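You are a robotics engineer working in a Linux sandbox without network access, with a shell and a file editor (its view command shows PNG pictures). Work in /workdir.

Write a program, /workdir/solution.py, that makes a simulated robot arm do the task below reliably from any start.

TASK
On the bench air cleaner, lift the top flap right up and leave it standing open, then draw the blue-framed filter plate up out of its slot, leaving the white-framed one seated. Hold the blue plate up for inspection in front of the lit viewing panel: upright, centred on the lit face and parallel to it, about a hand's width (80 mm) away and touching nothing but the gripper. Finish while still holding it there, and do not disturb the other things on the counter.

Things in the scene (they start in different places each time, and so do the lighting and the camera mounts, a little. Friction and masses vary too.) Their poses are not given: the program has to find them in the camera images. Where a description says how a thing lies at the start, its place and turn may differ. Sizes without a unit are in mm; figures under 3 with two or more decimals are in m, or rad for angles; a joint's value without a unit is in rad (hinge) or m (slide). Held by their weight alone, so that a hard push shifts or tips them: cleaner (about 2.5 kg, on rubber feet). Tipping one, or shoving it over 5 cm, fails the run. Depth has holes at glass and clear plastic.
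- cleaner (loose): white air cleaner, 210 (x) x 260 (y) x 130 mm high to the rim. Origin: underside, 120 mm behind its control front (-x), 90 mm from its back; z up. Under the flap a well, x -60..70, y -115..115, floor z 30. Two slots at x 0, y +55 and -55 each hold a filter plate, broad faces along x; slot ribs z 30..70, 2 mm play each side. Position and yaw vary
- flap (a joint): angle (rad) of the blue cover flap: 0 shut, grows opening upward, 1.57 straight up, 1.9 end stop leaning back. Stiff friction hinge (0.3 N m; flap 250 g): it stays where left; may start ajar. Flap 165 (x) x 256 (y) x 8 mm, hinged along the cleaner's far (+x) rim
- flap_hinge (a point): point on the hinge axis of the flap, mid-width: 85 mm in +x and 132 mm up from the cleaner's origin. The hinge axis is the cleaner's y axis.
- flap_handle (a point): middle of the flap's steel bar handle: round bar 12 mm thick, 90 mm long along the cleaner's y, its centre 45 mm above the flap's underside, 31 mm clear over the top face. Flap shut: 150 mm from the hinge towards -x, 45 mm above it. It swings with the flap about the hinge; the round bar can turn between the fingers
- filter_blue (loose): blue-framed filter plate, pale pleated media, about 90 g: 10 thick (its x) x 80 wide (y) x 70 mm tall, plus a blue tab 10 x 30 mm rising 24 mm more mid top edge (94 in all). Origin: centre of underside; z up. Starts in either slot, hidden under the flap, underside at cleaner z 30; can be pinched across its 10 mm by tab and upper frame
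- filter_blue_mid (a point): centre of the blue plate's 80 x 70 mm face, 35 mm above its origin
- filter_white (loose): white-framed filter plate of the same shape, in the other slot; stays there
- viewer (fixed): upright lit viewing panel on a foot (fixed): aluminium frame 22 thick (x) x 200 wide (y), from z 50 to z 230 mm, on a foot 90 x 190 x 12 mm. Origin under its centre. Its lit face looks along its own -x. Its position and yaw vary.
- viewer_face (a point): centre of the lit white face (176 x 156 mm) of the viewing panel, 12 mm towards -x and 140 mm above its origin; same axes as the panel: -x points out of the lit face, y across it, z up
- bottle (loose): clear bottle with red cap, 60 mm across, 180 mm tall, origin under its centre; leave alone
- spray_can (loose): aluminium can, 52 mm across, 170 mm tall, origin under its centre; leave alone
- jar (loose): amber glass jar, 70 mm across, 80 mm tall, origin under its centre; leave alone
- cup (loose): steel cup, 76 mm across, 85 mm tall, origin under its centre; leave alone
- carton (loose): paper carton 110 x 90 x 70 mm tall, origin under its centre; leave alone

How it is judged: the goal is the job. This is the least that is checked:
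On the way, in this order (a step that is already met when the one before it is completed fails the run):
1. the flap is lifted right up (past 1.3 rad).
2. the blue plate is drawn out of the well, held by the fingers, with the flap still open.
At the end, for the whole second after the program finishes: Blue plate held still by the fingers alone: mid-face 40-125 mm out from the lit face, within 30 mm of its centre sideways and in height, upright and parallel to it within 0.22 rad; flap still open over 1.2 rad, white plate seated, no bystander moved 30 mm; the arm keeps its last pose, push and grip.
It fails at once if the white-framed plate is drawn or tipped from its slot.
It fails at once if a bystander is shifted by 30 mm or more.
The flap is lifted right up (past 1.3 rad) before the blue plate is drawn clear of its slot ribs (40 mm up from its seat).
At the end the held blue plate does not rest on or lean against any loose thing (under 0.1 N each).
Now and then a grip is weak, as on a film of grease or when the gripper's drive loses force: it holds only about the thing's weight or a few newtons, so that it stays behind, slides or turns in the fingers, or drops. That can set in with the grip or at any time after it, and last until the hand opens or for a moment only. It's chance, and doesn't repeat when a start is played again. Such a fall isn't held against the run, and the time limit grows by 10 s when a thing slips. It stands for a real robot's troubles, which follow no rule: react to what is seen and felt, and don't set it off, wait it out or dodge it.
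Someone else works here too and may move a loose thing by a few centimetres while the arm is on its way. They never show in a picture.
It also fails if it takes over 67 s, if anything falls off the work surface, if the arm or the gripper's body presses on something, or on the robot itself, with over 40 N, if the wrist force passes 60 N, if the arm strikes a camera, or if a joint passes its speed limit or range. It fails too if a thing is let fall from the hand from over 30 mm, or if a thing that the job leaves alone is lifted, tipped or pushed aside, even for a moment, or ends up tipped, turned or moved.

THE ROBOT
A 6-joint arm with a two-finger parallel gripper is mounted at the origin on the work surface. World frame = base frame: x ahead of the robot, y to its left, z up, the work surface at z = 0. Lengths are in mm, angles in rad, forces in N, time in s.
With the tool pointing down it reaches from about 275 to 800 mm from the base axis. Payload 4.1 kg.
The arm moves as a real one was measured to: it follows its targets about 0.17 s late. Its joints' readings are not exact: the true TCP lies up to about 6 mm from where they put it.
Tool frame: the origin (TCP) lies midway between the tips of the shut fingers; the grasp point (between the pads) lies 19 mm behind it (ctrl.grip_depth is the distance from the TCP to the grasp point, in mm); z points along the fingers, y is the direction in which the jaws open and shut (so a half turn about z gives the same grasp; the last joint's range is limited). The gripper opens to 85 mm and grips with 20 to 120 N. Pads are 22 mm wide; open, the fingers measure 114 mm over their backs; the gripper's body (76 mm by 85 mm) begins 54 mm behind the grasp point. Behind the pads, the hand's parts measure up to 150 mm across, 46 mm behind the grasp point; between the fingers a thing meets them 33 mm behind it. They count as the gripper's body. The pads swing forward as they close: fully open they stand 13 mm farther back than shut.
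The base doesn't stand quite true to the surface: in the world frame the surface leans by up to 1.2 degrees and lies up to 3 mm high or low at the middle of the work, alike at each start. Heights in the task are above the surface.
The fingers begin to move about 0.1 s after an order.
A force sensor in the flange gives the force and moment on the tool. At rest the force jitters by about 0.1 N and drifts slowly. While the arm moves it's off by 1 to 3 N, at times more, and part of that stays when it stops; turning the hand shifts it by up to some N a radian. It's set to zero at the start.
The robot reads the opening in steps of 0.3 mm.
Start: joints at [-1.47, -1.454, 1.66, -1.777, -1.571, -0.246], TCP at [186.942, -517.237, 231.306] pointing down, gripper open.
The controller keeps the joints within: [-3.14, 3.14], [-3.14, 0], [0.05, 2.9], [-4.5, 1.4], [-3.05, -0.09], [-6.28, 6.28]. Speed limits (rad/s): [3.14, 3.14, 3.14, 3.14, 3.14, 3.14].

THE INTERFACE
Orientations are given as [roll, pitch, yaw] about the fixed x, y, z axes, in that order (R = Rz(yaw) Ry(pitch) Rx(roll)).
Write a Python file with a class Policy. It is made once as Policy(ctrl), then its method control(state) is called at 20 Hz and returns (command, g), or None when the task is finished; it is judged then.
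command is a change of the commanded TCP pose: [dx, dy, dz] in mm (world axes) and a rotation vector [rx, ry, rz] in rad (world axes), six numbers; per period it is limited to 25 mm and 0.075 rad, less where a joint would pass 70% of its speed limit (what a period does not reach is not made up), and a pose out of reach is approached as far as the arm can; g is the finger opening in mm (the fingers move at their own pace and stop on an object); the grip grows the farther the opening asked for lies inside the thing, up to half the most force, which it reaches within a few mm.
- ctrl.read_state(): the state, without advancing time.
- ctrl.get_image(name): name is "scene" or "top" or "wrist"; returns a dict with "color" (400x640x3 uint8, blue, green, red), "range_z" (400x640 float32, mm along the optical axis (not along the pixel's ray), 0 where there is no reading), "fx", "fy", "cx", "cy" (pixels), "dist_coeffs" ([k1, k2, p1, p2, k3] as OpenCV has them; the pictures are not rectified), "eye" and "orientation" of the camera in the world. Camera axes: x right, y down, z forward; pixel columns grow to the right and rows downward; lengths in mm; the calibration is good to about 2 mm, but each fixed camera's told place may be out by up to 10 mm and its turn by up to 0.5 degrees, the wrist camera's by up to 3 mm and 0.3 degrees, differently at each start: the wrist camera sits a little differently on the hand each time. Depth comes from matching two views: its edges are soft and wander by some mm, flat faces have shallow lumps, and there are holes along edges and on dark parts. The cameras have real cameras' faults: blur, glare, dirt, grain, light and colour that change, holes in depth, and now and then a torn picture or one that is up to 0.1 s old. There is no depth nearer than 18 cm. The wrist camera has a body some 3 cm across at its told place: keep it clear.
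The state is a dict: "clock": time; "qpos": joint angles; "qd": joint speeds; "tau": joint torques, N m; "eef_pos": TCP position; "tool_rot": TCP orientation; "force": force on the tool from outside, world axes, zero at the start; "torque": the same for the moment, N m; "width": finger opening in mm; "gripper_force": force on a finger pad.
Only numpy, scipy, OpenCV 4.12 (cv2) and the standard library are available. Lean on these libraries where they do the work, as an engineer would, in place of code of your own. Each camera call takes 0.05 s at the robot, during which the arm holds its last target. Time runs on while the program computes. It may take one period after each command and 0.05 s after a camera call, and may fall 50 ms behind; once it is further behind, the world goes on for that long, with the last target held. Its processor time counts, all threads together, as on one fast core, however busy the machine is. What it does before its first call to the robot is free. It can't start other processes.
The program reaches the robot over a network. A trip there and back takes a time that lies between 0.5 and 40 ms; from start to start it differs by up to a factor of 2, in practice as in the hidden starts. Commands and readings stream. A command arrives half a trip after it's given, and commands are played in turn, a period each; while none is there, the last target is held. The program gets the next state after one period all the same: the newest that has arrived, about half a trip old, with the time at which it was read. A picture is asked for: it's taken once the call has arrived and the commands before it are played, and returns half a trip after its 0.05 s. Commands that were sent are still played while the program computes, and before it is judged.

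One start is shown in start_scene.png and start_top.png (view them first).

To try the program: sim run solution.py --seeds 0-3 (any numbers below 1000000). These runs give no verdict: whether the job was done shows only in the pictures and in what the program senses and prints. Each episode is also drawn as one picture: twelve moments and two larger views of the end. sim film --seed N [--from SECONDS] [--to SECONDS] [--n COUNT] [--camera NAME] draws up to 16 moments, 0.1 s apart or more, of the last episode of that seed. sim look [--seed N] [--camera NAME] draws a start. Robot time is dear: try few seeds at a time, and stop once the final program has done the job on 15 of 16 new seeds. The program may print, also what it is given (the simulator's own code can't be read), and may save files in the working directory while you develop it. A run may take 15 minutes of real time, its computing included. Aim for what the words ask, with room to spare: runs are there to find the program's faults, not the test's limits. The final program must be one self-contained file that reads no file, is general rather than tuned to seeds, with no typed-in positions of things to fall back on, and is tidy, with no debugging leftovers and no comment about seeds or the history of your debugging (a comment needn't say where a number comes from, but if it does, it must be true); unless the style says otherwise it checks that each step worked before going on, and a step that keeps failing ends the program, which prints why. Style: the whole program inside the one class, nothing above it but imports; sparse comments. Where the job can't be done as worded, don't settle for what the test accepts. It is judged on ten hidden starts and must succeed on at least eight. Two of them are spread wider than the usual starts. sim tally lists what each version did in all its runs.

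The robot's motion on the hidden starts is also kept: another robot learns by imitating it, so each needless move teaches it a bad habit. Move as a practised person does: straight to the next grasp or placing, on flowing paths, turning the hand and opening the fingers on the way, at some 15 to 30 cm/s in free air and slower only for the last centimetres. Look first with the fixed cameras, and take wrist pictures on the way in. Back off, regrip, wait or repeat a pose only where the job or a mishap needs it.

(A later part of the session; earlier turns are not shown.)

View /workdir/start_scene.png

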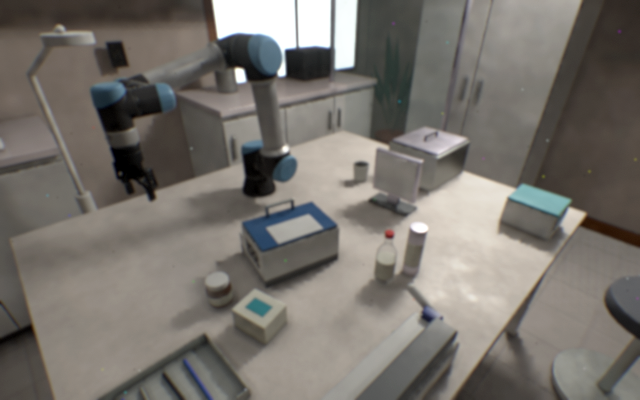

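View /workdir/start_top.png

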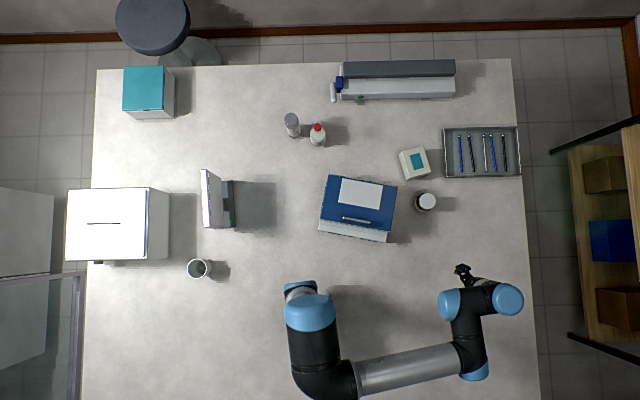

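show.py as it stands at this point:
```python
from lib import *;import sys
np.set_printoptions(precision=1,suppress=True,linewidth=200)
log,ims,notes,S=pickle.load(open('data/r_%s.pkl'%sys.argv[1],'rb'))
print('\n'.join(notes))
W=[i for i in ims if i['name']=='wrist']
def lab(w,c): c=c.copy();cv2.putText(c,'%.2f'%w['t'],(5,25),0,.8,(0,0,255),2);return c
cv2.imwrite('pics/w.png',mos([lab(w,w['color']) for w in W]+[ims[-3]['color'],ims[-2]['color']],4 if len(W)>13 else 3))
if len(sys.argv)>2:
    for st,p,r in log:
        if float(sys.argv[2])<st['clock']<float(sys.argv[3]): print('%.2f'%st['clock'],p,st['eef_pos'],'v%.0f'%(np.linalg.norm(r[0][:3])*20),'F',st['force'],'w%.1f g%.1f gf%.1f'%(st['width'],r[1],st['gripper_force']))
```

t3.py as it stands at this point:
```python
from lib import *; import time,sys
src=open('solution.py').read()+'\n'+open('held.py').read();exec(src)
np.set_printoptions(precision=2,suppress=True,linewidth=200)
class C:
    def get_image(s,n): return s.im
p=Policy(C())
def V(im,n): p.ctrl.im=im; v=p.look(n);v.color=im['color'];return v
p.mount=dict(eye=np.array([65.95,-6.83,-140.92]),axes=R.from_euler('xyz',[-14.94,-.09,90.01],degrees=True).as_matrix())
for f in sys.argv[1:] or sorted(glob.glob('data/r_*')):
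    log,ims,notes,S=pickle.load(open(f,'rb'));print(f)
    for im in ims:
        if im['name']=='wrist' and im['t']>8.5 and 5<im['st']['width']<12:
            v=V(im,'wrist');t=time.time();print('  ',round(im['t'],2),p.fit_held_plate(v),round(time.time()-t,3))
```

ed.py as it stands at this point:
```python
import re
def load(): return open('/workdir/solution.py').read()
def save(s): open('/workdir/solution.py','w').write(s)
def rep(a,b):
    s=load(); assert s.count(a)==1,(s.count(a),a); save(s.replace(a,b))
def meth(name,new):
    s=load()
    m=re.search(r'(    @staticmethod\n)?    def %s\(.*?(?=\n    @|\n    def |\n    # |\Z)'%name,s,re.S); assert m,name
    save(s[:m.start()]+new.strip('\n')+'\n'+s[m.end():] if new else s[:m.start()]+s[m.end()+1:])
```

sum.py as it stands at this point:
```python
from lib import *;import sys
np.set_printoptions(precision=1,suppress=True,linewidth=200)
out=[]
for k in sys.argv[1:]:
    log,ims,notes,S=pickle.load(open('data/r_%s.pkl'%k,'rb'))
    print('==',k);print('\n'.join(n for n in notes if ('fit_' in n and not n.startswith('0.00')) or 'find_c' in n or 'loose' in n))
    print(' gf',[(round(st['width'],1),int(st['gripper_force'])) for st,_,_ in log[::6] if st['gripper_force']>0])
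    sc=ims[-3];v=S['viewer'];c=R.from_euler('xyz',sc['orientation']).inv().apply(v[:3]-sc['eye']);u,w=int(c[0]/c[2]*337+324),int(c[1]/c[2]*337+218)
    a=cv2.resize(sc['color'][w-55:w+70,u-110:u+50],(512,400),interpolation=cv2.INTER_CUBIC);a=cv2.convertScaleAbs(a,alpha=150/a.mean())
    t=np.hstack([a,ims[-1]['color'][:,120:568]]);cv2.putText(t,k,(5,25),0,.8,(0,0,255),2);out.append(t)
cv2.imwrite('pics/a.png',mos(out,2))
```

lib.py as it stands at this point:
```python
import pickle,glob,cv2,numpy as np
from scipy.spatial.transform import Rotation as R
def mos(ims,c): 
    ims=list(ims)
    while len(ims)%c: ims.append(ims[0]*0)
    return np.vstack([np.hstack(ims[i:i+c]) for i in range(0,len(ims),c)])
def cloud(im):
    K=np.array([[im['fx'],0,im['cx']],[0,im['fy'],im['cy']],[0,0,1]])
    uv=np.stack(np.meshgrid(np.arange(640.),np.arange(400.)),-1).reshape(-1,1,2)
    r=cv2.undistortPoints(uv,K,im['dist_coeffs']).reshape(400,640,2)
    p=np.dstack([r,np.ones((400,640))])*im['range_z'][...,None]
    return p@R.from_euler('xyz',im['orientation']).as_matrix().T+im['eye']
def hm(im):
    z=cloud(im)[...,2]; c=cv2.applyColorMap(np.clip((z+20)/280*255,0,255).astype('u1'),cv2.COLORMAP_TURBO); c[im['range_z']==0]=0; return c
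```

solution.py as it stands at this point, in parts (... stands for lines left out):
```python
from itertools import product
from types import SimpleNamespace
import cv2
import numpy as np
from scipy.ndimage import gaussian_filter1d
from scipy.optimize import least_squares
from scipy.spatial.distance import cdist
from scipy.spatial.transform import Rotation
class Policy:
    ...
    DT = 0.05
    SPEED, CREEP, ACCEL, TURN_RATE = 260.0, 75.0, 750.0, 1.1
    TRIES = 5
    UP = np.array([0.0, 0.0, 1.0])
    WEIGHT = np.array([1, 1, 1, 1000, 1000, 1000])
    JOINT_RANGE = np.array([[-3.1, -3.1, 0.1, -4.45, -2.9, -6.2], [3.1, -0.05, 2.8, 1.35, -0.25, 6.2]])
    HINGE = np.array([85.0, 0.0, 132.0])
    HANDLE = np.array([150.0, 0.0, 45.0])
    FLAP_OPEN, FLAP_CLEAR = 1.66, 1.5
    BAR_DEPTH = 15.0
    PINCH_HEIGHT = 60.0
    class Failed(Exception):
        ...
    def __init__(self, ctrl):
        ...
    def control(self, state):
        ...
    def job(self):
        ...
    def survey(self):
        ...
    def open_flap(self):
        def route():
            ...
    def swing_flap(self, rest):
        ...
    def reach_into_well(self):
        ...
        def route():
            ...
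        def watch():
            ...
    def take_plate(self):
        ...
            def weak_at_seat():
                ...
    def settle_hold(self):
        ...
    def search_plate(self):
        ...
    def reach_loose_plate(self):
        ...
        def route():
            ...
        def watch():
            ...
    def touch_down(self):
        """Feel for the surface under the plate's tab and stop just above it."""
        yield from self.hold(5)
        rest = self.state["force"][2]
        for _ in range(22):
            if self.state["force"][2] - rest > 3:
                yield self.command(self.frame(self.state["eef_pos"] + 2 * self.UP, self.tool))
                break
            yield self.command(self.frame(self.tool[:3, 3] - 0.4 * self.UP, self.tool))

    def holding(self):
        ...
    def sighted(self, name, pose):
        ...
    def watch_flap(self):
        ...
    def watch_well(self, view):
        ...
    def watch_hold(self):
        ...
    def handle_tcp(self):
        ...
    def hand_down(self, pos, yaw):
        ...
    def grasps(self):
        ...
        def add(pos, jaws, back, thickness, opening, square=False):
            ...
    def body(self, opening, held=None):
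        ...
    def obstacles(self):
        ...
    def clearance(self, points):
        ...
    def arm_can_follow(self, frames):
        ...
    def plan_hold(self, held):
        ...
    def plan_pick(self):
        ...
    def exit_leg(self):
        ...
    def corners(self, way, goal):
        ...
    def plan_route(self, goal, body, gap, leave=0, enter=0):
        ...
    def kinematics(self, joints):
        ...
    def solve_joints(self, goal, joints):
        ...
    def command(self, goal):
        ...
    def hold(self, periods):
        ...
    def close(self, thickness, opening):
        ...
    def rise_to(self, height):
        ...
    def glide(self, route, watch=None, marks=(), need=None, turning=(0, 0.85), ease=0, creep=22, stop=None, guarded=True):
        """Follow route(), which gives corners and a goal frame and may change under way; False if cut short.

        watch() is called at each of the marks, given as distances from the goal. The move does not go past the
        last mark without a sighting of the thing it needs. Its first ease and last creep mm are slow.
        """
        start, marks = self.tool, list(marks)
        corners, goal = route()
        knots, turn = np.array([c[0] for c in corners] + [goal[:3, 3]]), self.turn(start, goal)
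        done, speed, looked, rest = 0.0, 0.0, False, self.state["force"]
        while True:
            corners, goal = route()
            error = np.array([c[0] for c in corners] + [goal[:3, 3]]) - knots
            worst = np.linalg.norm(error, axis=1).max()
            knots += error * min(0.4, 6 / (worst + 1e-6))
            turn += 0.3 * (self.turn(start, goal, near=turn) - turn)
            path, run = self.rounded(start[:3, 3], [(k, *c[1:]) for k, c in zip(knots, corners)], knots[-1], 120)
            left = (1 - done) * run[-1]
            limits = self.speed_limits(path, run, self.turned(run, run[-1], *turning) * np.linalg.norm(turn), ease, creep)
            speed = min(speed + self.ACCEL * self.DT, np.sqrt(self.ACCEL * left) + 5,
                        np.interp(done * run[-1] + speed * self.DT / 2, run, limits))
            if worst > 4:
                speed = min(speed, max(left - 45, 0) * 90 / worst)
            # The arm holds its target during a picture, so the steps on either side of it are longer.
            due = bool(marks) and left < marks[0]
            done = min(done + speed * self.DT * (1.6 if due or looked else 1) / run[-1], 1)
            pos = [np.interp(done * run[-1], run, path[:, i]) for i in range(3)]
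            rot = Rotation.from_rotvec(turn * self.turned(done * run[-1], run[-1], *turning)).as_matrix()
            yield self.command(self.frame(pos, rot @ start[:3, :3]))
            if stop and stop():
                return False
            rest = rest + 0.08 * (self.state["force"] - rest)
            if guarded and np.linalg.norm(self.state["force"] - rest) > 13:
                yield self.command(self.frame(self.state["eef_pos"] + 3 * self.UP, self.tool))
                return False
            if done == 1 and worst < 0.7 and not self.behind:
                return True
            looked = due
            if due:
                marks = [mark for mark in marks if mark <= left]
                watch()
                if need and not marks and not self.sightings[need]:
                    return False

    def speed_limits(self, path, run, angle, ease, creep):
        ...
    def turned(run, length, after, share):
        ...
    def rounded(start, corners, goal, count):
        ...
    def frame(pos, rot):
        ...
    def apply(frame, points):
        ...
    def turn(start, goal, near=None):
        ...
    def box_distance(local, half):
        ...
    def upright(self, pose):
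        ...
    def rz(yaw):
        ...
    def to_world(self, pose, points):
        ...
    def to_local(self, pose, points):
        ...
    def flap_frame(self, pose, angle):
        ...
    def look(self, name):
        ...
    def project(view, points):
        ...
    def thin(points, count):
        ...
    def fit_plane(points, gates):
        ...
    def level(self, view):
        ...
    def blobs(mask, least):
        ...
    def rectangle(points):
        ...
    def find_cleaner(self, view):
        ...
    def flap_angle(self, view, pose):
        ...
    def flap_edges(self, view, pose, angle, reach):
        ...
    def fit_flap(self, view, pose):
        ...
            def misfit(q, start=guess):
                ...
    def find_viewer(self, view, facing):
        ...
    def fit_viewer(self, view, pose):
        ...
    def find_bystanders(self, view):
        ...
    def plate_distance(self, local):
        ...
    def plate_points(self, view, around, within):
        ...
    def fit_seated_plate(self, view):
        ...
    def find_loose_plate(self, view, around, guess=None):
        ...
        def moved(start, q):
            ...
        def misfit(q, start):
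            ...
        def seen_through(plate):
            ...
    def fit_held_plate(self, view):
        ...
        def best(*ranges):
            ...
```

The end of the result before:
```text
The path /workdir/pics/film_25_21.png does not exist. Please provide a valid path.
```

```bash
cd /workdir; cp $(ls -t pics/film_*_21.png | head -1) pics/a.png; python3 show.py 14465 | sed -n '/^[89]\./,/^10.85/p' | cut -c1-150; python3 show.py 14465 8.6 10 | grep gf; python3 t3.py data/r_14461.pkl 2>&1 | tail -5
```

View /workdir/pics/a.png

```text
8.86 plan_hold [[582.57, 240.81, 163.36, 3.14, 0.0, -2.91], 25.91] 6ms
8.86 plan_route {'start': [594.69, -40.5, 96.03], 'via': None, 'cut': 100, 'leave': 109.911, 'enter': 0, 'turning': [109.911, 0.85], 'height': 245.945
10.16 fit_seated_plate [595.24, -40.88, 36.5, -0.2] 8ms
10.16 plan_hold [[582.57, 240.81, 163.36, -3.14, 0.0, -2.91], 25.91] 4ms
10.16 plan_hold [[582.57, 240.81, 163.36, 3.14, 0.0, -2.91], 25.91] 4ms
10.16 plan_hold [[582.57, 240.81, 167.36, -3.14, 0.45, -2.91], 17.617] 0ms
10.16 plan_hold [[582.57, 240.81, 167.36, -3.14, -0.45, -2.91], 17.617] 4ms
10.16 plan_hold [[556.27, 234.73, 160.36, -3.14, 0.45, -2.91], 17.617] 4ms
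10.16 plan_hold [[608.87, 246.9, 160.36, -3.14, -0.45, -2.91], 17.617] 4ms
10.16 plan_hold [[556.27, 234.73, 160.36, -3.14, 0.9, -2.91], 22.491] 4ms
10.16 plan_hold [[608.87, 246.9, 160.36, 3.14, -0.9, -2.91], 22.491] 4ms
10.16 plan_hold [[582.57, 240.81, 167.36, -3.14, -0.45, -2.91], 17.617] 4ms
10.16 plan_hold [[582.57, 240.81, 167.36, -3.14, 0.45, -2.91], 17.617] 0ms
10.16 plan_hold [[608.87, 246.9, 160.36, -3.14, -0.45, -2.91], 17.617] 0ms
10.16 plan_hold [[556.27, 234.73, 160.36, -3.14, 0.45, -2.91], 17.617] 4ms
10.16 plan_hold [[608.87, 246.9, 160.36, -3.14, -0.9, -2.91], 22.491] 4ms
10.16 plan_hold [[556.27, 234.73, 160.36, 3.14, 0.9, -2.91], 22.491] 4ms
10.16 plan_hold [[583.64, 236.17, 181.34, 3.14, -0.72, 1.8], 49.013] 4ms
10.16 plan_hold [[583.64, 236.17, 181.34, 3.14, 0.72, -1.34], 49.013] 4ms
10.16 plan_hold [[583.18, 238.17, 181.84, 3.14, -0.97, 1.8], 36.021] 4ms
10.16 plan_hold [[583.18, 238.17, 181.84, 3.14, 0.97, -1.34], 36.021] 4ms
10.16 plan_hold [[583.64, 236.17, 181.34, 3.14, 0.72, -1.34], 49.013] 0ms
10.16 plan_hold [[583.64, 236.17, 181.34, 3.14, -0.72, 1.8], 49.013] 4ms
10.16 plan_hold [[583.18, 238.17, 181.84, 3.14, 0.97, -1.34], 36.021] 4ms
10.16 plan_hold [[583.18, 238.17, 181.84, 3.14, -0.97, 1.8], 36.021] 4ms
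10.16 plan_route {'start': [593.68, -16.9, 238.88], 'via': None, 'cut': 100, 'leave': 0, 'enter': 40, 'turning': [0, 0.85], 'height': 245.945} 20ms
10.16 plan_pick [{'frame': [0.0, 0.0, 60.0, 3.14, 0.0, -1.57], 'thickness': 10, 'opening': 32, 'square': True}, {'start': [593.68, -16.9, 238.88], 'vi
10.85 fit_seated_plate [594.62, -41.14, 36.47, -0.2] 20ms
8.61 [594.7 -40.5  96. ] [594.7 -40.5 101.5] v0 F [-1.3  1.1 -0.4] w32.1 g0.0 gf0.0
8.66 [594.7 -40.5  96. ] [594.7 -40.5  99.2] v0 F [-1.2  1.   0.5] w30.6 g0.0 gf0.0
8.71 [594.7 -40.5  96. ] [594.6 -40.5  97.8] v0 F [-0.6  0.9 -0.3] w23.7 g0.0 gf0.0
8.76 [594.7 -40.5  96. ] [594.6 -40.5  97. ] v0 F [-0.6  1.2  0.3] w16.2 g0.0 gf0.0
8.81 [594.7 -40.5  96. ] [594.7 -40.5  96.6] v0 F [-1.3  1.8 12.6] w9.4 g0.0 gf58.6
8.86 [594.7 -40.5  97.9] [594.9 -40.6  96.6] v37 F [-2.8  1.7  7.1] w9.4 g0.0 gf60.1
8.91 [594.7 -40.5 101.7] [594.9 -40.6  96.6] v75 F [-3.1  1.5  7.6] w9.4 g0.0 gf60.1
8.96 [594.7 -40.5 107.3] [594.9 -40.6  96.7] v112 F [-2.7  1.4  5.4] w9.4 g0.0 gf60.0
9.01 [594.7 -40.5 113.7] [594.7 -40.5  96.9] v127 F [-1.3  0.9 -1.3] w9.4 g0.0 gf58.9
9.06 [594.7 -40.5 120. ] [594.5 -40.4  98.1] v127 F [-1.1  2.  -1. ] w9.4 g0.0 gf58.9
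9.11 [594.7 -40.5 126.4] [594.5 -40.4 100.8] v127 F [-0.8  0.9 -1.6] w9.4 g0.0 gf58.9
9.16 [594.7 -40.5 132.8] [594.5 -40.5 104.8] v127 F [-0.4  0.4 -2.1] w9.4 g12.0 gf58.9
9.21 [594.7 -40.5 140.9] [594.6 -40.5 109.9] v163 F [-1.1  0.6 -1.5] w9.4 g12.0 gf58.9
9.26 [594.7 -40.5 151. ] [594.6 -40.5 115.5] v201 F [-0.9  0.8 -1.7] w9.4 g12.0 gf58.9
9.31 [594.7 -40.5 162.9] [594.7 -40.5 121.6] v238 F [-0.5  1.3 -0.7] w10.6 g12.0 gf0.0
9.36 [594.7 -40.5 175.9] [594.7 -40.5 128.3] v260 F [-1.3  1.  -1.3] w11.9 g12.0 gf0.0
9.41 [594.7 -40.5 188.9] [594.8 -40.5 136. ] v260 F [-2.   1.3 -1.2] w11.9 g12.0 gf0.0
9.46 [594.7 -40.5 201.2] [594.8 -40.5 145. ] v247 F [-0.8  0.9 -0.2] w11.9 g12.0 gf0.0
9.51 [594.7 -40.1 211.6] [594.9 -40.6 155.5] v207 F [-1.   0.8 -1.1] w11.9 g12.0 gf0.0
9.56 [594.6 -37.7 220.2] [595.  -40.6 167. ] v179 F [-0.   1.6 -0.1] w11.9 g0.0 gf0.0
9.61 [594.4 -33.2 227.5] [595.2 -40.6 178.9] v171 F [-0.1  1.6  0.2] w11.9 g0.0 gf0.0
9.66 [594.1 -26.3 233.8] [595.3 -40.5 190.7] v185 F [-0.   1.2  0.4] w11.9 g0.0 gf0.0
9.71 [593.7 -16.9 238.9] [595.3 -39.7 201.5] v215 F [-0.8  0.2  0.3] w10.6 g0.0 gf0.0
9.76 [593.7 -16.9 238.9] [595.1 -37.8 211.1] v0 F [-0.3 -0.8  0.2] w3.7 g32.0 gf0.0
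9.81 [593.7 -16.9 238.9] [594.9 -34.2 219.5] v0 F [ 0.1  0.8 -0.6] w0.0 g32.0 gf0.0
9.86 [593.7 -16.9 238.9] [594.7 -29.  226.6] v0 F [-1.5  0.6  1.8] w0.0 g32.0 gf0.0
9.91 [593.7 -16.9 238.9] [594.5 -24.3 231.8] v0 F [-0.6  1.4  1.2] w1.2 g32.0 gf0.0
9.96 [593.7 -16.9 238.9] [594.2 -21.1 235. ] v0 F [-0.8  2.4  0.5] w8.4 g32.0 gf0.0
data/r_14461.pkl
   9.85 (array([ 6.5 ,  0.03, -1.5 , -2.  ]), np.float64(1.690867604255676)) 0.056
   10.13 (array([-2.5 , -0.15, -1.5 , -2.  ]), np.float64(1.4647740054130556)) 0.057
   11.12 (array([ 3.5 , -0.12, -4.5 , -2.25]), np.float64(1.5011606011390688)) 0.065
   11.25 (array([ 3.5 , -0.12, -4.5 , -2.25]), np.float64(1.4999109003543856)) 0.058
```

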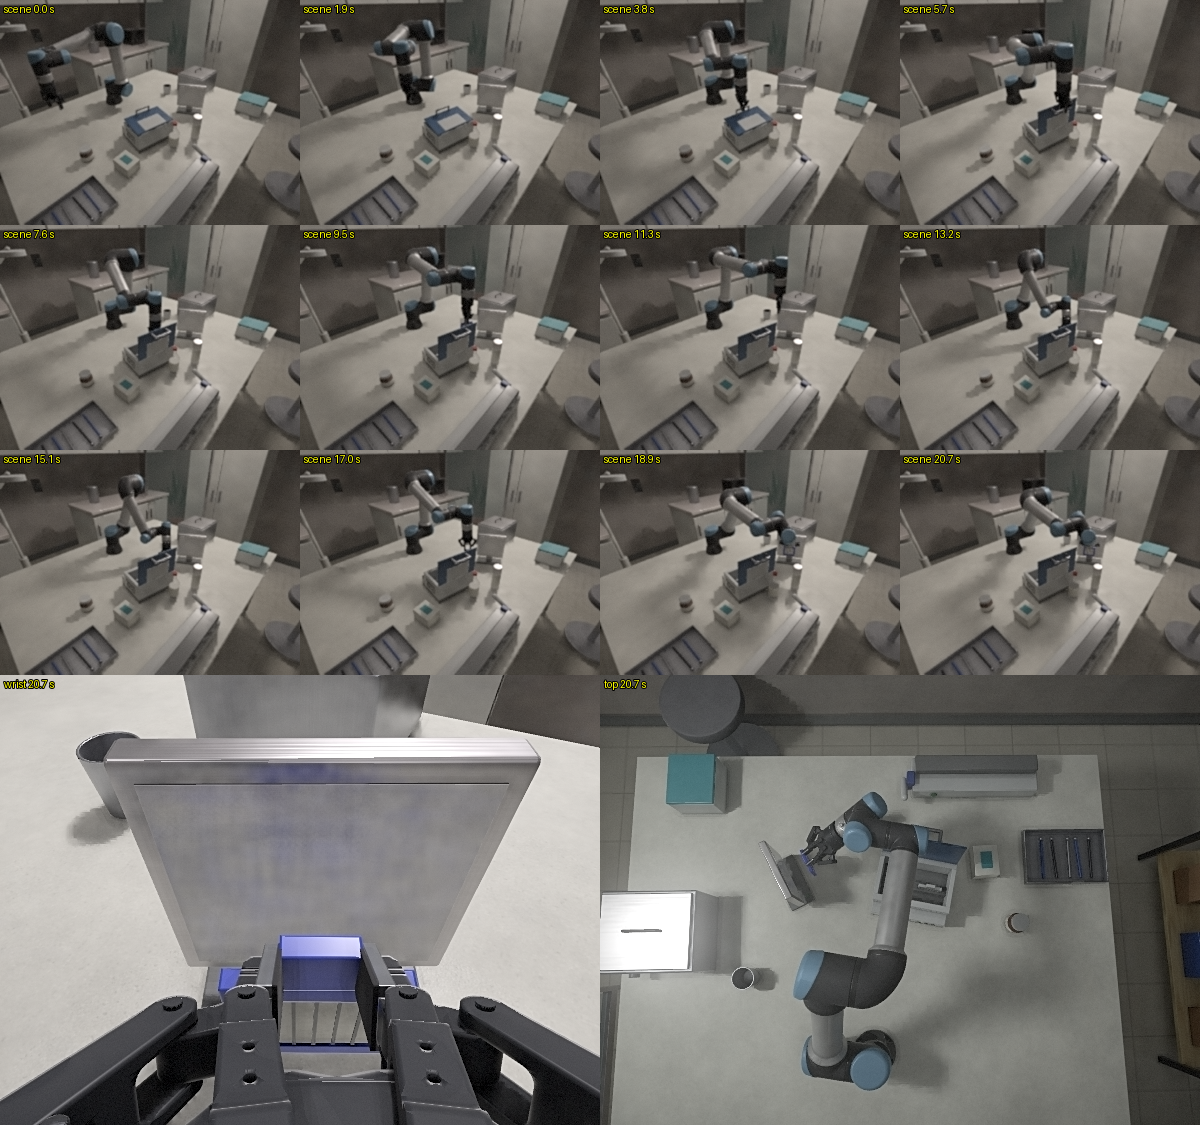

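```bash
cd /workdir; python3 - <<'E'
from ed import *
rep("        for _ in range(22):\n","        for _ in range(36):\n")
rep("            rest = rest + 0.08 * (self.state[\"force\"] - rest)\n","            leaving = np.linalg.norm(self.state[\"eef_pos\"] - start[:3, 3]) < 5\n            rest = rest + (1 if leaving else 0.08) * (self.state[\"force\"] - rest)\n")
s=open('wrap.py').read()
s+='''
    def reach_into_well(s):
        k = int(s.ims[1]['eye'][2] * 10)
        if k not in OFF: return (yield from _P.reach_into_well(s))
        g0 = s.grasps
        up, tilt = OFF[k]
        def g1():
            G = g0()
            for g in G[:2]:
                t = Rotation.from_rotvec([0, -tilt, 0])
                g.frame = g.frame @ s.frame([0, 0, -15], t) @ s.frame([0, 0, 15 - up], np.eye(3))
            return G
        s.grasps = g1
        r = yield from _P.reach_into_well(s)
        s.grasps = g0
        s.grasp = min(g0()[:2], key=lambda g: np.linalg.norm(s.turn(g.frame, s.grasp.frame)))
        return r
'''
open('wrap.py','w').write(s)
E
cat > dev.sh <<'E'
(cat solution.py; echo "INJ = {$2}"; echo "OFF = {$3}"; cat wrap.py) > dev.py; sim run dev.py --seeds $1
E
mkdir -p truth; sh dev.sh 24,11,18,13 "" "14461:(24,0),14652:(12,.2),14540:(16,-.2),14628:(5,-.3)" | grep -v drawn; for k in 14461 14652 14540 14628; do cp data/r_$k.pkl truth/; python3 show.py $k | grep held; done; python3 sum.py 14461 14652 14540 14628 >/dev/null
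```

View /workdir/pics/a.png

```text
seed 24: ran (12.68 s, 0.23 s of it while the program computed)
  peaks (forces smoothed over 0.04 s; joint_speed as a share of its limit): {'wrist_N': 20.79, 'joint_speed': 0.51}
  printed:
    The blue plate is held before the viewer
    id 14461 t 11.1417 hold [-80.3, -0.26, 34.93] 
seed 11: ran (13.27 s, 0.19 s of it while the program computed)
  peaks (forces smoothed over 0.04 s; joint_speed as a share of its limit): {'wrist_N': 21.78, 'joint_speed': 0.51}
  printed:
    The blue plate is held before the viewer
    id 14652 t 11.6833 hold [-77.22, 0.41, 25.12] 
seed 18: ran (13.16 s, 0.26 s of it while the program computed)
  peaks (forces smoothed over 0.04 s; joint_speed as a share of its limit): {'wrist_N': 20.42, 'joint_speed': 0.42}
  printed:
    The blue plate is held before the viewer
    id 14540 t 11.625 hold [-80.19, 3.38, 25.31] 
seed 13: ran (13.27 s, 0.25 s of it while the program computed)
  peaks (forces smoothed over 0.04 s; joint_speed as a share of its limit): {'wrist_N': 18.74, 'joint_speed': 0.46}
  printed:
    The blue plate is held before the viewer
    id 14628 t 11.7 hold [-80.31, 0.02, 25.08] 
4 run
9.69 fit_held_plate [0.0, 0.0, 84.0, 3.14, 0.0, -1.57] 20ms
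9.97 fit_held_plate [-9.71, 0.0, 69.16, -2.99, 0.0, -1.57] 14ms
11.01 fit_held_plate [-9.74, 0.0, 73.7, -3.05, 0.0, -1.57] 32ms
10.25 fit_held_plate [14.93, 0.0, 64.79, 2.96, 0.0, -1.57] 24ms
10.59 fit_held_plate [-0.0, -0.0, 60.0, 3.14, 0.0, -1.57] 24ms
11.54 fit_held_plate [-0.0, -0.0, 60.0, 3.14, 0.0, -1.57] 24ms
9.84 fit_held_plate [-10.48, 0.0, 59.46, -3.02, 0.0, -1.57] 19ms
10.52 fit_held_plate [-10.48, 0.0, 59.46, -3.02, 0.0, -1.57] 20ms
11.49 fit_held_plate [-10.48, 0.0, 59.46, -3.02, 0.0, -1.57] 23ms
10.20 fit_held_plate [-0.0, -0.0, 60.0, 3.14, 0.0, -1.57] 22ms
10.68 fit_held_plate [-0.0, -0.0, 60.0, 3.14, 0.0, -1.57] 20ms
11.57 fit_held_plate [-0.0, -0.0, 60.0, 3.14, 0.0, -1.57] 20ms
```

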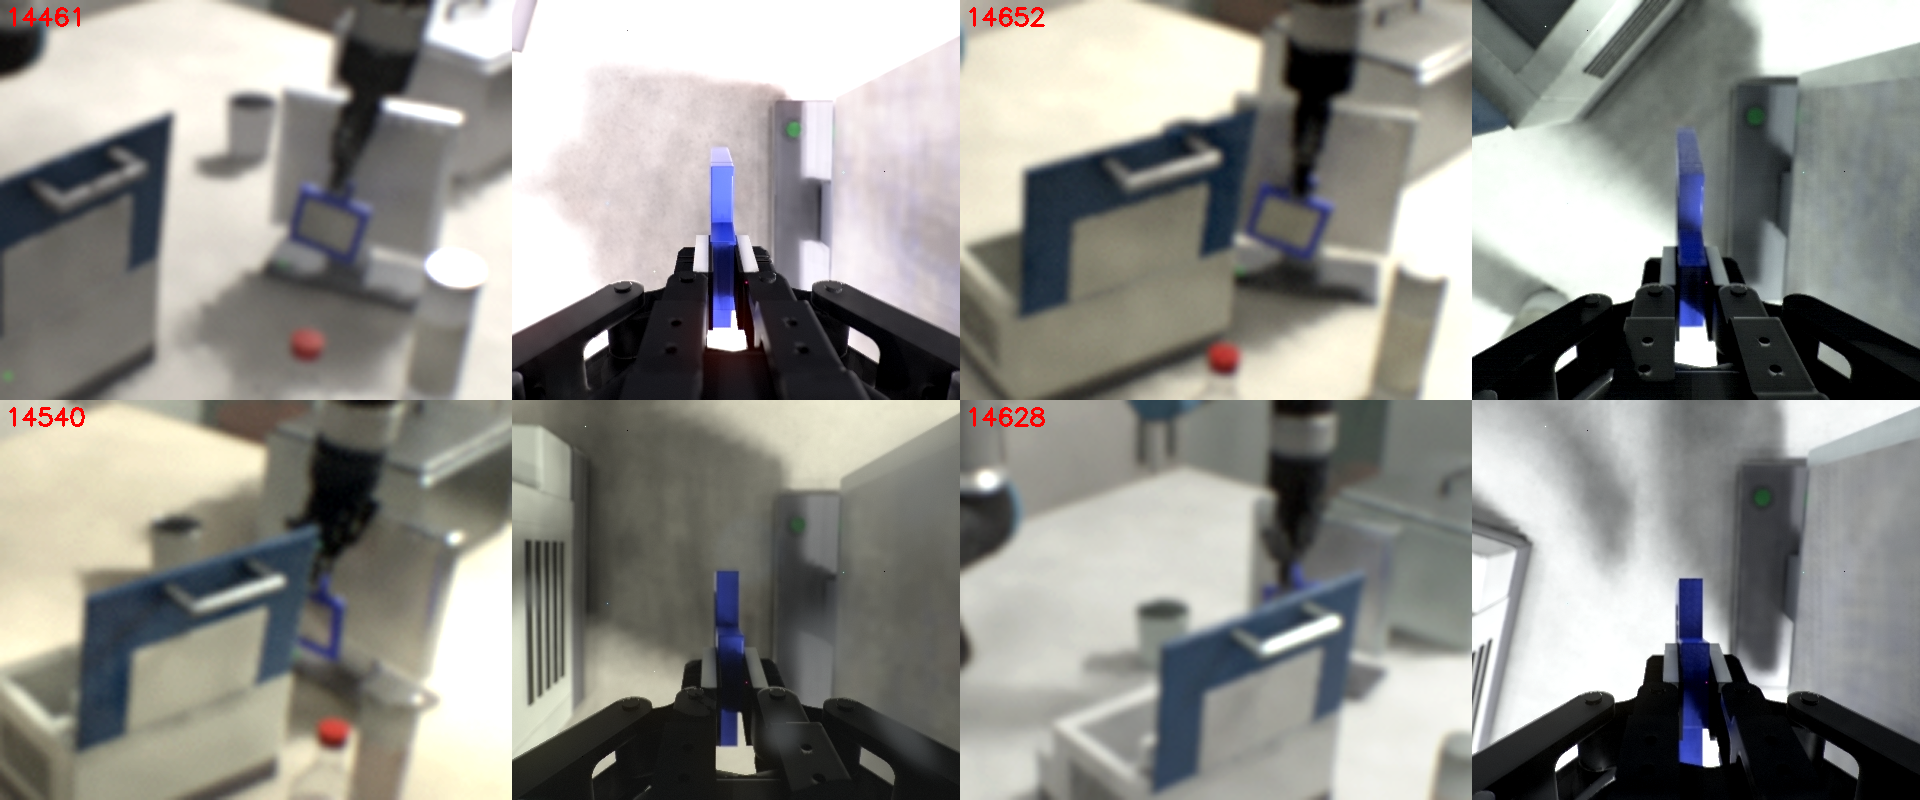

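```bash
cd /workdir; python3 - <<'E'
from ed import *
meth('fit_held_plate','''
    def fit_held_plate(self, view):
        """The pinched plate's frame in the hand, from the rows where its two ends show beside the fingertips."""
        camera = SimpleNamespace(**{**vars(view), **self.mount})
        column, tip = (int(x[0]) for x in self.project(camera, np.array([[11.0, 0, 0]])))
        tone = np.sqrt(cv2.blur(view.color[:, column - 50:column + 51], (3, 3)).astype(np.float32))
        edges = np.linalg.norm(np.gradient(tone[tip - 50:tip - 20].mean(axis=0), axis=0), axis=1)
        middle, _ = max(product(range(36, 65), range(10, 16)), key=lambda m: min(edges[m[0] - m[1]], edges[m[0] + m[1]]))

        def band(offset, half):
            return tone[:, middle + offset - half:middle + offset + half + 1].mean(axis=1)

        steps = sum(np.linalg.norm(np.gradient(band(side * 18, 2), axis=0), axis=1) for side in (-1, 1))
        drift = steps[tip - 14:tip + 15].argmax() - 14
        contrast = np.minimum(*(np.linalg.norm(band(-1, 4) - band(side * 22, 2), axis=1) for side in (-1, 1)))
        near = tip - 30 - np.cumsum(np.clip(contrast[tip - 30:tip - 170:-1] - 0.7, -0.5, 0.5)).argmax()
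        blue = view.blue[tip + 55:, column + middle - 56:column + middle - 47].mean(axis=1)
        far = tip + 55 + np.cumsum(np.clip(blue - 0.12, -0.1, 0.1)).argmax()

        pivot = 15
        slide, tilt = (grid.reshape(-1, 1) for grid in np.meshgrid(np.arange(-4.0, 33), np.arange(-0.5, 0.51, 0.02)))
        x, z = np.array([(40, 0), (40, 70), (-15, 94), (-40, 70)]).T
        z = self.PINCH_HEIGHT + pivot - z
        x, z = x * np.cos(tilt) + z * np.sin(tilt), z * np.cos(tilt) - x * np.sin(tilt) - pivot + slide
        rows = self.project(camera, np.stack([x, 0 * x, z], axis=-1))[1] + drift
        misfit = np.hypot(rows.min(axis=1) - near, rows.max(axis=1) - far)
        best = (misfit + 10 * abs(tilt[:, 0])).argmin()
        slide, tilt = slide[best, 0], tilt[best, 0]
        self.dbg = (drift, near, far, slide, round(tilt, 2), round(misfit[best], 1))
        if misfit[best] > 6:
            return self.held
        if slide < 7 and abs(tilt) < 0.07:
            return np.linalg.inv(self.grasp.frame)
        turned = Rotation.from_rotvec([0, tilt, 0])
        return self.frame([0, 0, slide - pivot] + turned.apply([0, 0, pivot]), turned) @ np.linalg.inv(self.grasp.frame)
''')
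E
cat > t3.py <<'E'
from lib import *; import time,sys
from solution import Policy
class C:
    def get_image(s,n): return s.im
p=Policy(C());p.grasp=p.grasps()[0];p.held=np.eye(4)
def V(im,n): p.ctrl.im=im; return p.look(n)
p.mount=dict(eye=np.array([65.95,-6.83,-140.92]),axes=R.from_euler('xyz',[-14.94,-.09,90.01],degrees=True).as_matrix())
for f in sys.argv[1:]:
    log,ims,notes,S=pickle.load(open(f,'rb'));print(f,end=' ')
    for im in ims[:-1]:
        if im['name']=='wrist' and im['t']>8.5 and 5<im['st']['width']<10.1:
            v=V(im,'wrist');p.fit_held_plate(v);print('| %d %d %d s%d t%.2f e%.0f'%p.dbg,end=' ')
    print()
E
python3 t3.py truth/* old/*
```

```text
truth/r_14461.pkl | 5 148 328 s25 t0.04 e0 | -5 147 327 s22 t-0.04 e1 | 5 146 327 s25 t0.06 e0 
truth/r_14540.pkl | 7 169 346 s20 t-0.12 e1 | 7 169 346 s20 t-0.12 e1 | 14 169 345 s23 t-0.06 e1 
truth/r_14628.pkl | 3 71 367 s-4 t0.50 e27 | 3 177 366 s7 t-0.22 e0 | 3 144 366 s-4 t0.08 e4 
truth/r_14652.pkl | 6 71 329 s14 t0.50 e29 | 6 71 327 s16 t0.50 e29 | 6 127 326 s18 t0.24 e0 
old/r_14331.pkl | 3 151 361 s-1 t0.04 e1 | 3 151 361 s-1 t0.04 e1 | 3 151 361 s-1 t0.04 e1 
old/r_14350.pkl | 5 93 359 s-4 t0.50 e5 | -4 72 359 s-4 t0.50 e19 | 6 148 359 s1 t0.08 e1 | 6 96 358 s-3 t0.50 e3 
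old/r_14381.pkl | 2 106 356 s-3 t0.40 e1 | 2 152 357 s2 t0.02 e1 | 2 151 356 s3 t0.02 e0 
old/r_14435.pkl | -4 151 350 s6 t-0.04 e1 | -4 150 350 s5 t-0.02 e1 | -4 151 350 s6 t-0.04 e1 | -4 151 349 s6 t-0.04 e1 
old/r_14439.pkl | -1 151 357 s1 t0.00 e0 | -1 151 356 s2 t0.00 e0 | -1 120 356 s-4 t0.26 e1 
old/r_14461.pkl | -4 151 354 s2 t-0.02 e1 | -4 150 352 s3 t-0.02 e1 | -5 152 351 s4 t-0.04 e1 | -5 151 351 s4 t-0.04 e1 | -5 152 351 s4 t-0.04 e1 | -5 151 351 s4 t-0.04 e1 | -5 123 351 s-4 t0.20 e0 | -5 151 351 s4 t-0.04 e1 | -5 152 351 s4 t-0.04 e1 
old/r_14465.pkl | 1 71 357 s-4 t0.50 e23 | 1 71 357 s-4 t0.50 e23 | 1 151 358 s1 t0.02 e0 
old/r_14476.pkl | 0 152 361 s-1 t0.00 e1 | 0 88 361 s-4 t0.50 e9 | 0 151 361 s-2 t0.02 e1 
old/r_14485.pkl | 4 71 358 s-4 t0.50 e26 | 4 124 358 s-3 t0.26 e1 | 4 151 357 s3 t0.04 e1 | 4 152 356 s4 t0.02 e1 
old/r_14517.pkl | 3 151 358 s1 t0.04 e1 | 3 71 358 s-4 t0.50 e25 | 3 151 358 s1 t0.04 e1 
old/r_14521.pkl | 4 71 356 s-4 t0.50 e26 | 4 81 356 s-4 t0.50 e16 | 4 149 355 s3 t0.06 e1 
old/r_14524.pkl | 5 150 355 s4 t0.06 e1 | 5 151 355 s5 t0.04 e1 | 5 134 355 s-1 t0.20 e1 
old/r_14531.pkl | 5 151 358 s3 t0.04 e1 | 4 151 358 s2 t0.04 e0 | 4 151 358 s2 t0.04 e0 | 4 151 358 s2 t0.04 e0 
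old/r_14540.pkl | 7 145 356 s1 t0.12 e1 | 7 153 357 s5 t0.04 e1 | 7 152 356 s4 t0.06 e1 
old/r_14547.pkl | -2 140 353 s-1 t0.08 e1 | -2 153 352 s6 t-0.04 e1 | -2 151 352 s5 t-0.02 e1 | 0 151 352 s5 t0.00 e0 
old/r_14574.pkl | -14 71 355 s-4 t0.50 e17 | 7 71 354 s-1 t0.50 e29 | 7 151 354 s6 t0.06 e1 
old/r_14587.pkl | 5 151 358 s3 t0.04 e1 | 5 151 358 s3 t0.04 e1 | 5 151 358 s3 t0.04 e1 
old/r_14613.pkl | 2 150 357 s1 t0.04 e1 | 2 150 357 s1 t0.04 e1 | 2 150 357 s1 t0.04 e1 
old/r_14627.pkl 
old/r_14628.pkl | 6 143 357 s0 t0.12 e1 | 6 152 357 s4 t0.04 e1 
old/r_14628b.pkl | 3 71 344 s3 t0.50 e25 | 3 152 357 s3 t0.02 e0 | 3 139 357 s-3 t0.14 e0 
old/r_14635.pkl | 2 130 357 s-3 t0.20 e1 | 2 151 357 s2 t0.02 e0 | 2 150 357 s1 t0.04 e1 
old/r_14639.pkl | 4 146 363 s-3 t0.08 e1 | 4 152 364 s-2 t0.04 e0 | 4 152 363 s-1 t0.04 e1 
old/r_14652.pkl | 6 150 399 s-4 t-0.02 e28 | 6 151 357 s3 t0.06 e1 | 6 151 356 s4 t0.06 e1 
old/r_14672.pkl | -7 135 358 s-4 t0.06 e5 | 5 71 356 s-3 t0.50 e27 | 5 87 356 s-3 t0.50 e11
```

```bash
cd /workdir; python3 - <<'E'
from ed import *
s=load()
a=s.index("        tone = np.sqrt(cv2.blur(view.color[:, column");b=s.index("        blue = view.blue[tip + 55:")
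s=s[:a]+'''        tone = np.sqrt(cv2.blur(view.color[:, column - 50:column + 51], (2, 5)).astype(np.float32))
        edges = np.linalg.norm(np.gradient(tone, axis=1), axis=2)
        profile = edges[tip - 50:tip - 20].mean(axis=0)
        middle, _ = max(product(range(36, 65), range(10, 16)), key=lambda m: min(profile[m[0] - m[1]], profile[m[0] + m[1]]))
        both = np.minimum(edges[:, middle - 17:middle - 6].max(axis=1), edges[:, middle + 2:middle + 16].max(axis=1))
        near = tip - 30 - np.cumsum(np.clip(both[tip - 30:tip - 170:-1] - TH, -0.2, 0.07)).argmax()
'''+s[b:]
s=s.replace("[1] + drift","[1]").replace("(drift, near","(0, near").replace("fingertips.\"\"\"","fingers.\"\"\"")
save(s)
E
for th in 0.25 0.35 0.5; do echo TH $th; sed "s/- TH,/- $th,/" solution.py > dbg.py; sed 's/from solution/from dbg/;s/| %d %d %d s%d t%.2f e%.0f/|%.0s%d %d s%d t%.2f%.0s/' t3.py > t6.py; python3 t6.py truth/* old/* > o.txt; head -4 o.txt; tail -n +5 o.txt | grep -o '|[0-9]*' | sort | uniq -c | tr '\n' ' '; echo; done
```

```text
TH 0.25
truth/r_14461.pkl |146 328 s22 t0.02 |148 327 s24 t0.00 |149 327 s25 t-0.02 
truth/r_14540.pkl |171 346 s17 t-0.18 |169 346 s17 t-0.18 |169 345 s18 t-0.18 
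truth/r_14628.pkl |95 367 s-4 t0.46 |176 366 s4 t-0.20 |177 366 s4 t-0.20 
truth/r_14652.pkl |119 329 s12 t0.26 |128 327 s14 t0.18 |131 326 s16 t0.16 
      1 |108       1 |114       1 |128       2 |138       3 |148       7 |149      30 |150      12 |151       7 |152      10 |153       2 |154       1 |156       2 |158       2 |71       1 |87 
TH 0.35
truth/r_14461.pkl |147 328 s23 t0.00 |149 327 s25 t-0.02 |150 327 s25 t-0.02 
truth/r_14540.pkl |172 346 s16 t-0.18 |169 346 s17 t-0.18 |170 345 s17 t-0.18 
truth/r_14628.pkl |135 367 s-4 t0.10 |176 366 s4 t-0.20 |177 366 s4 t-0.20 
truth/r_14652.pkl |124 329 s12 t0.22 |128 327 s14 t0.18 |136 326 s20 t0.10 
      1 |108       1 |109       1 |115       1 |129       1 |139       1 |146       1 |147       1 |148       2 |149      17 |150      22 |151       6 |152       6 |153       4 |154       1 |155       4 |156       1 |157       1 |158       1 |160       1 |161       1 |162       2 |164       1 |173       1 |174       2 |175       1 |74 
TH 0.5
truth/r_14461.pkl |147 328 s23 t0.00 |164 327 s31 t-0.16 |165 327 s31 t-0.18 
truth/r_14540.pkl |173 346 s25 t-0.46 |170 346 s17 t-0.18 |170 345 s17 t-0.18 
truth/r_14628.pkl |135 367 s-4 t0.10 |177 366 s4 t-0.20 |177 366 s4 t-0.20 
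truth/r_14652.pkl |132 329 s15 t0.14 |129 327 s14 t0.18 |146 326 s24 t0.02 
      1 |115       1 |129       1 |140       3 |149       9 |150      22 |151       8 |152       4 |153       1 |154       2 |155       1 |156       2 |158       2 |160       2 |167       1 |169       1 |170       3 |171       2 |172       4 |173       2 |174       6 |175       2 |176       1 |177       1 |194
```

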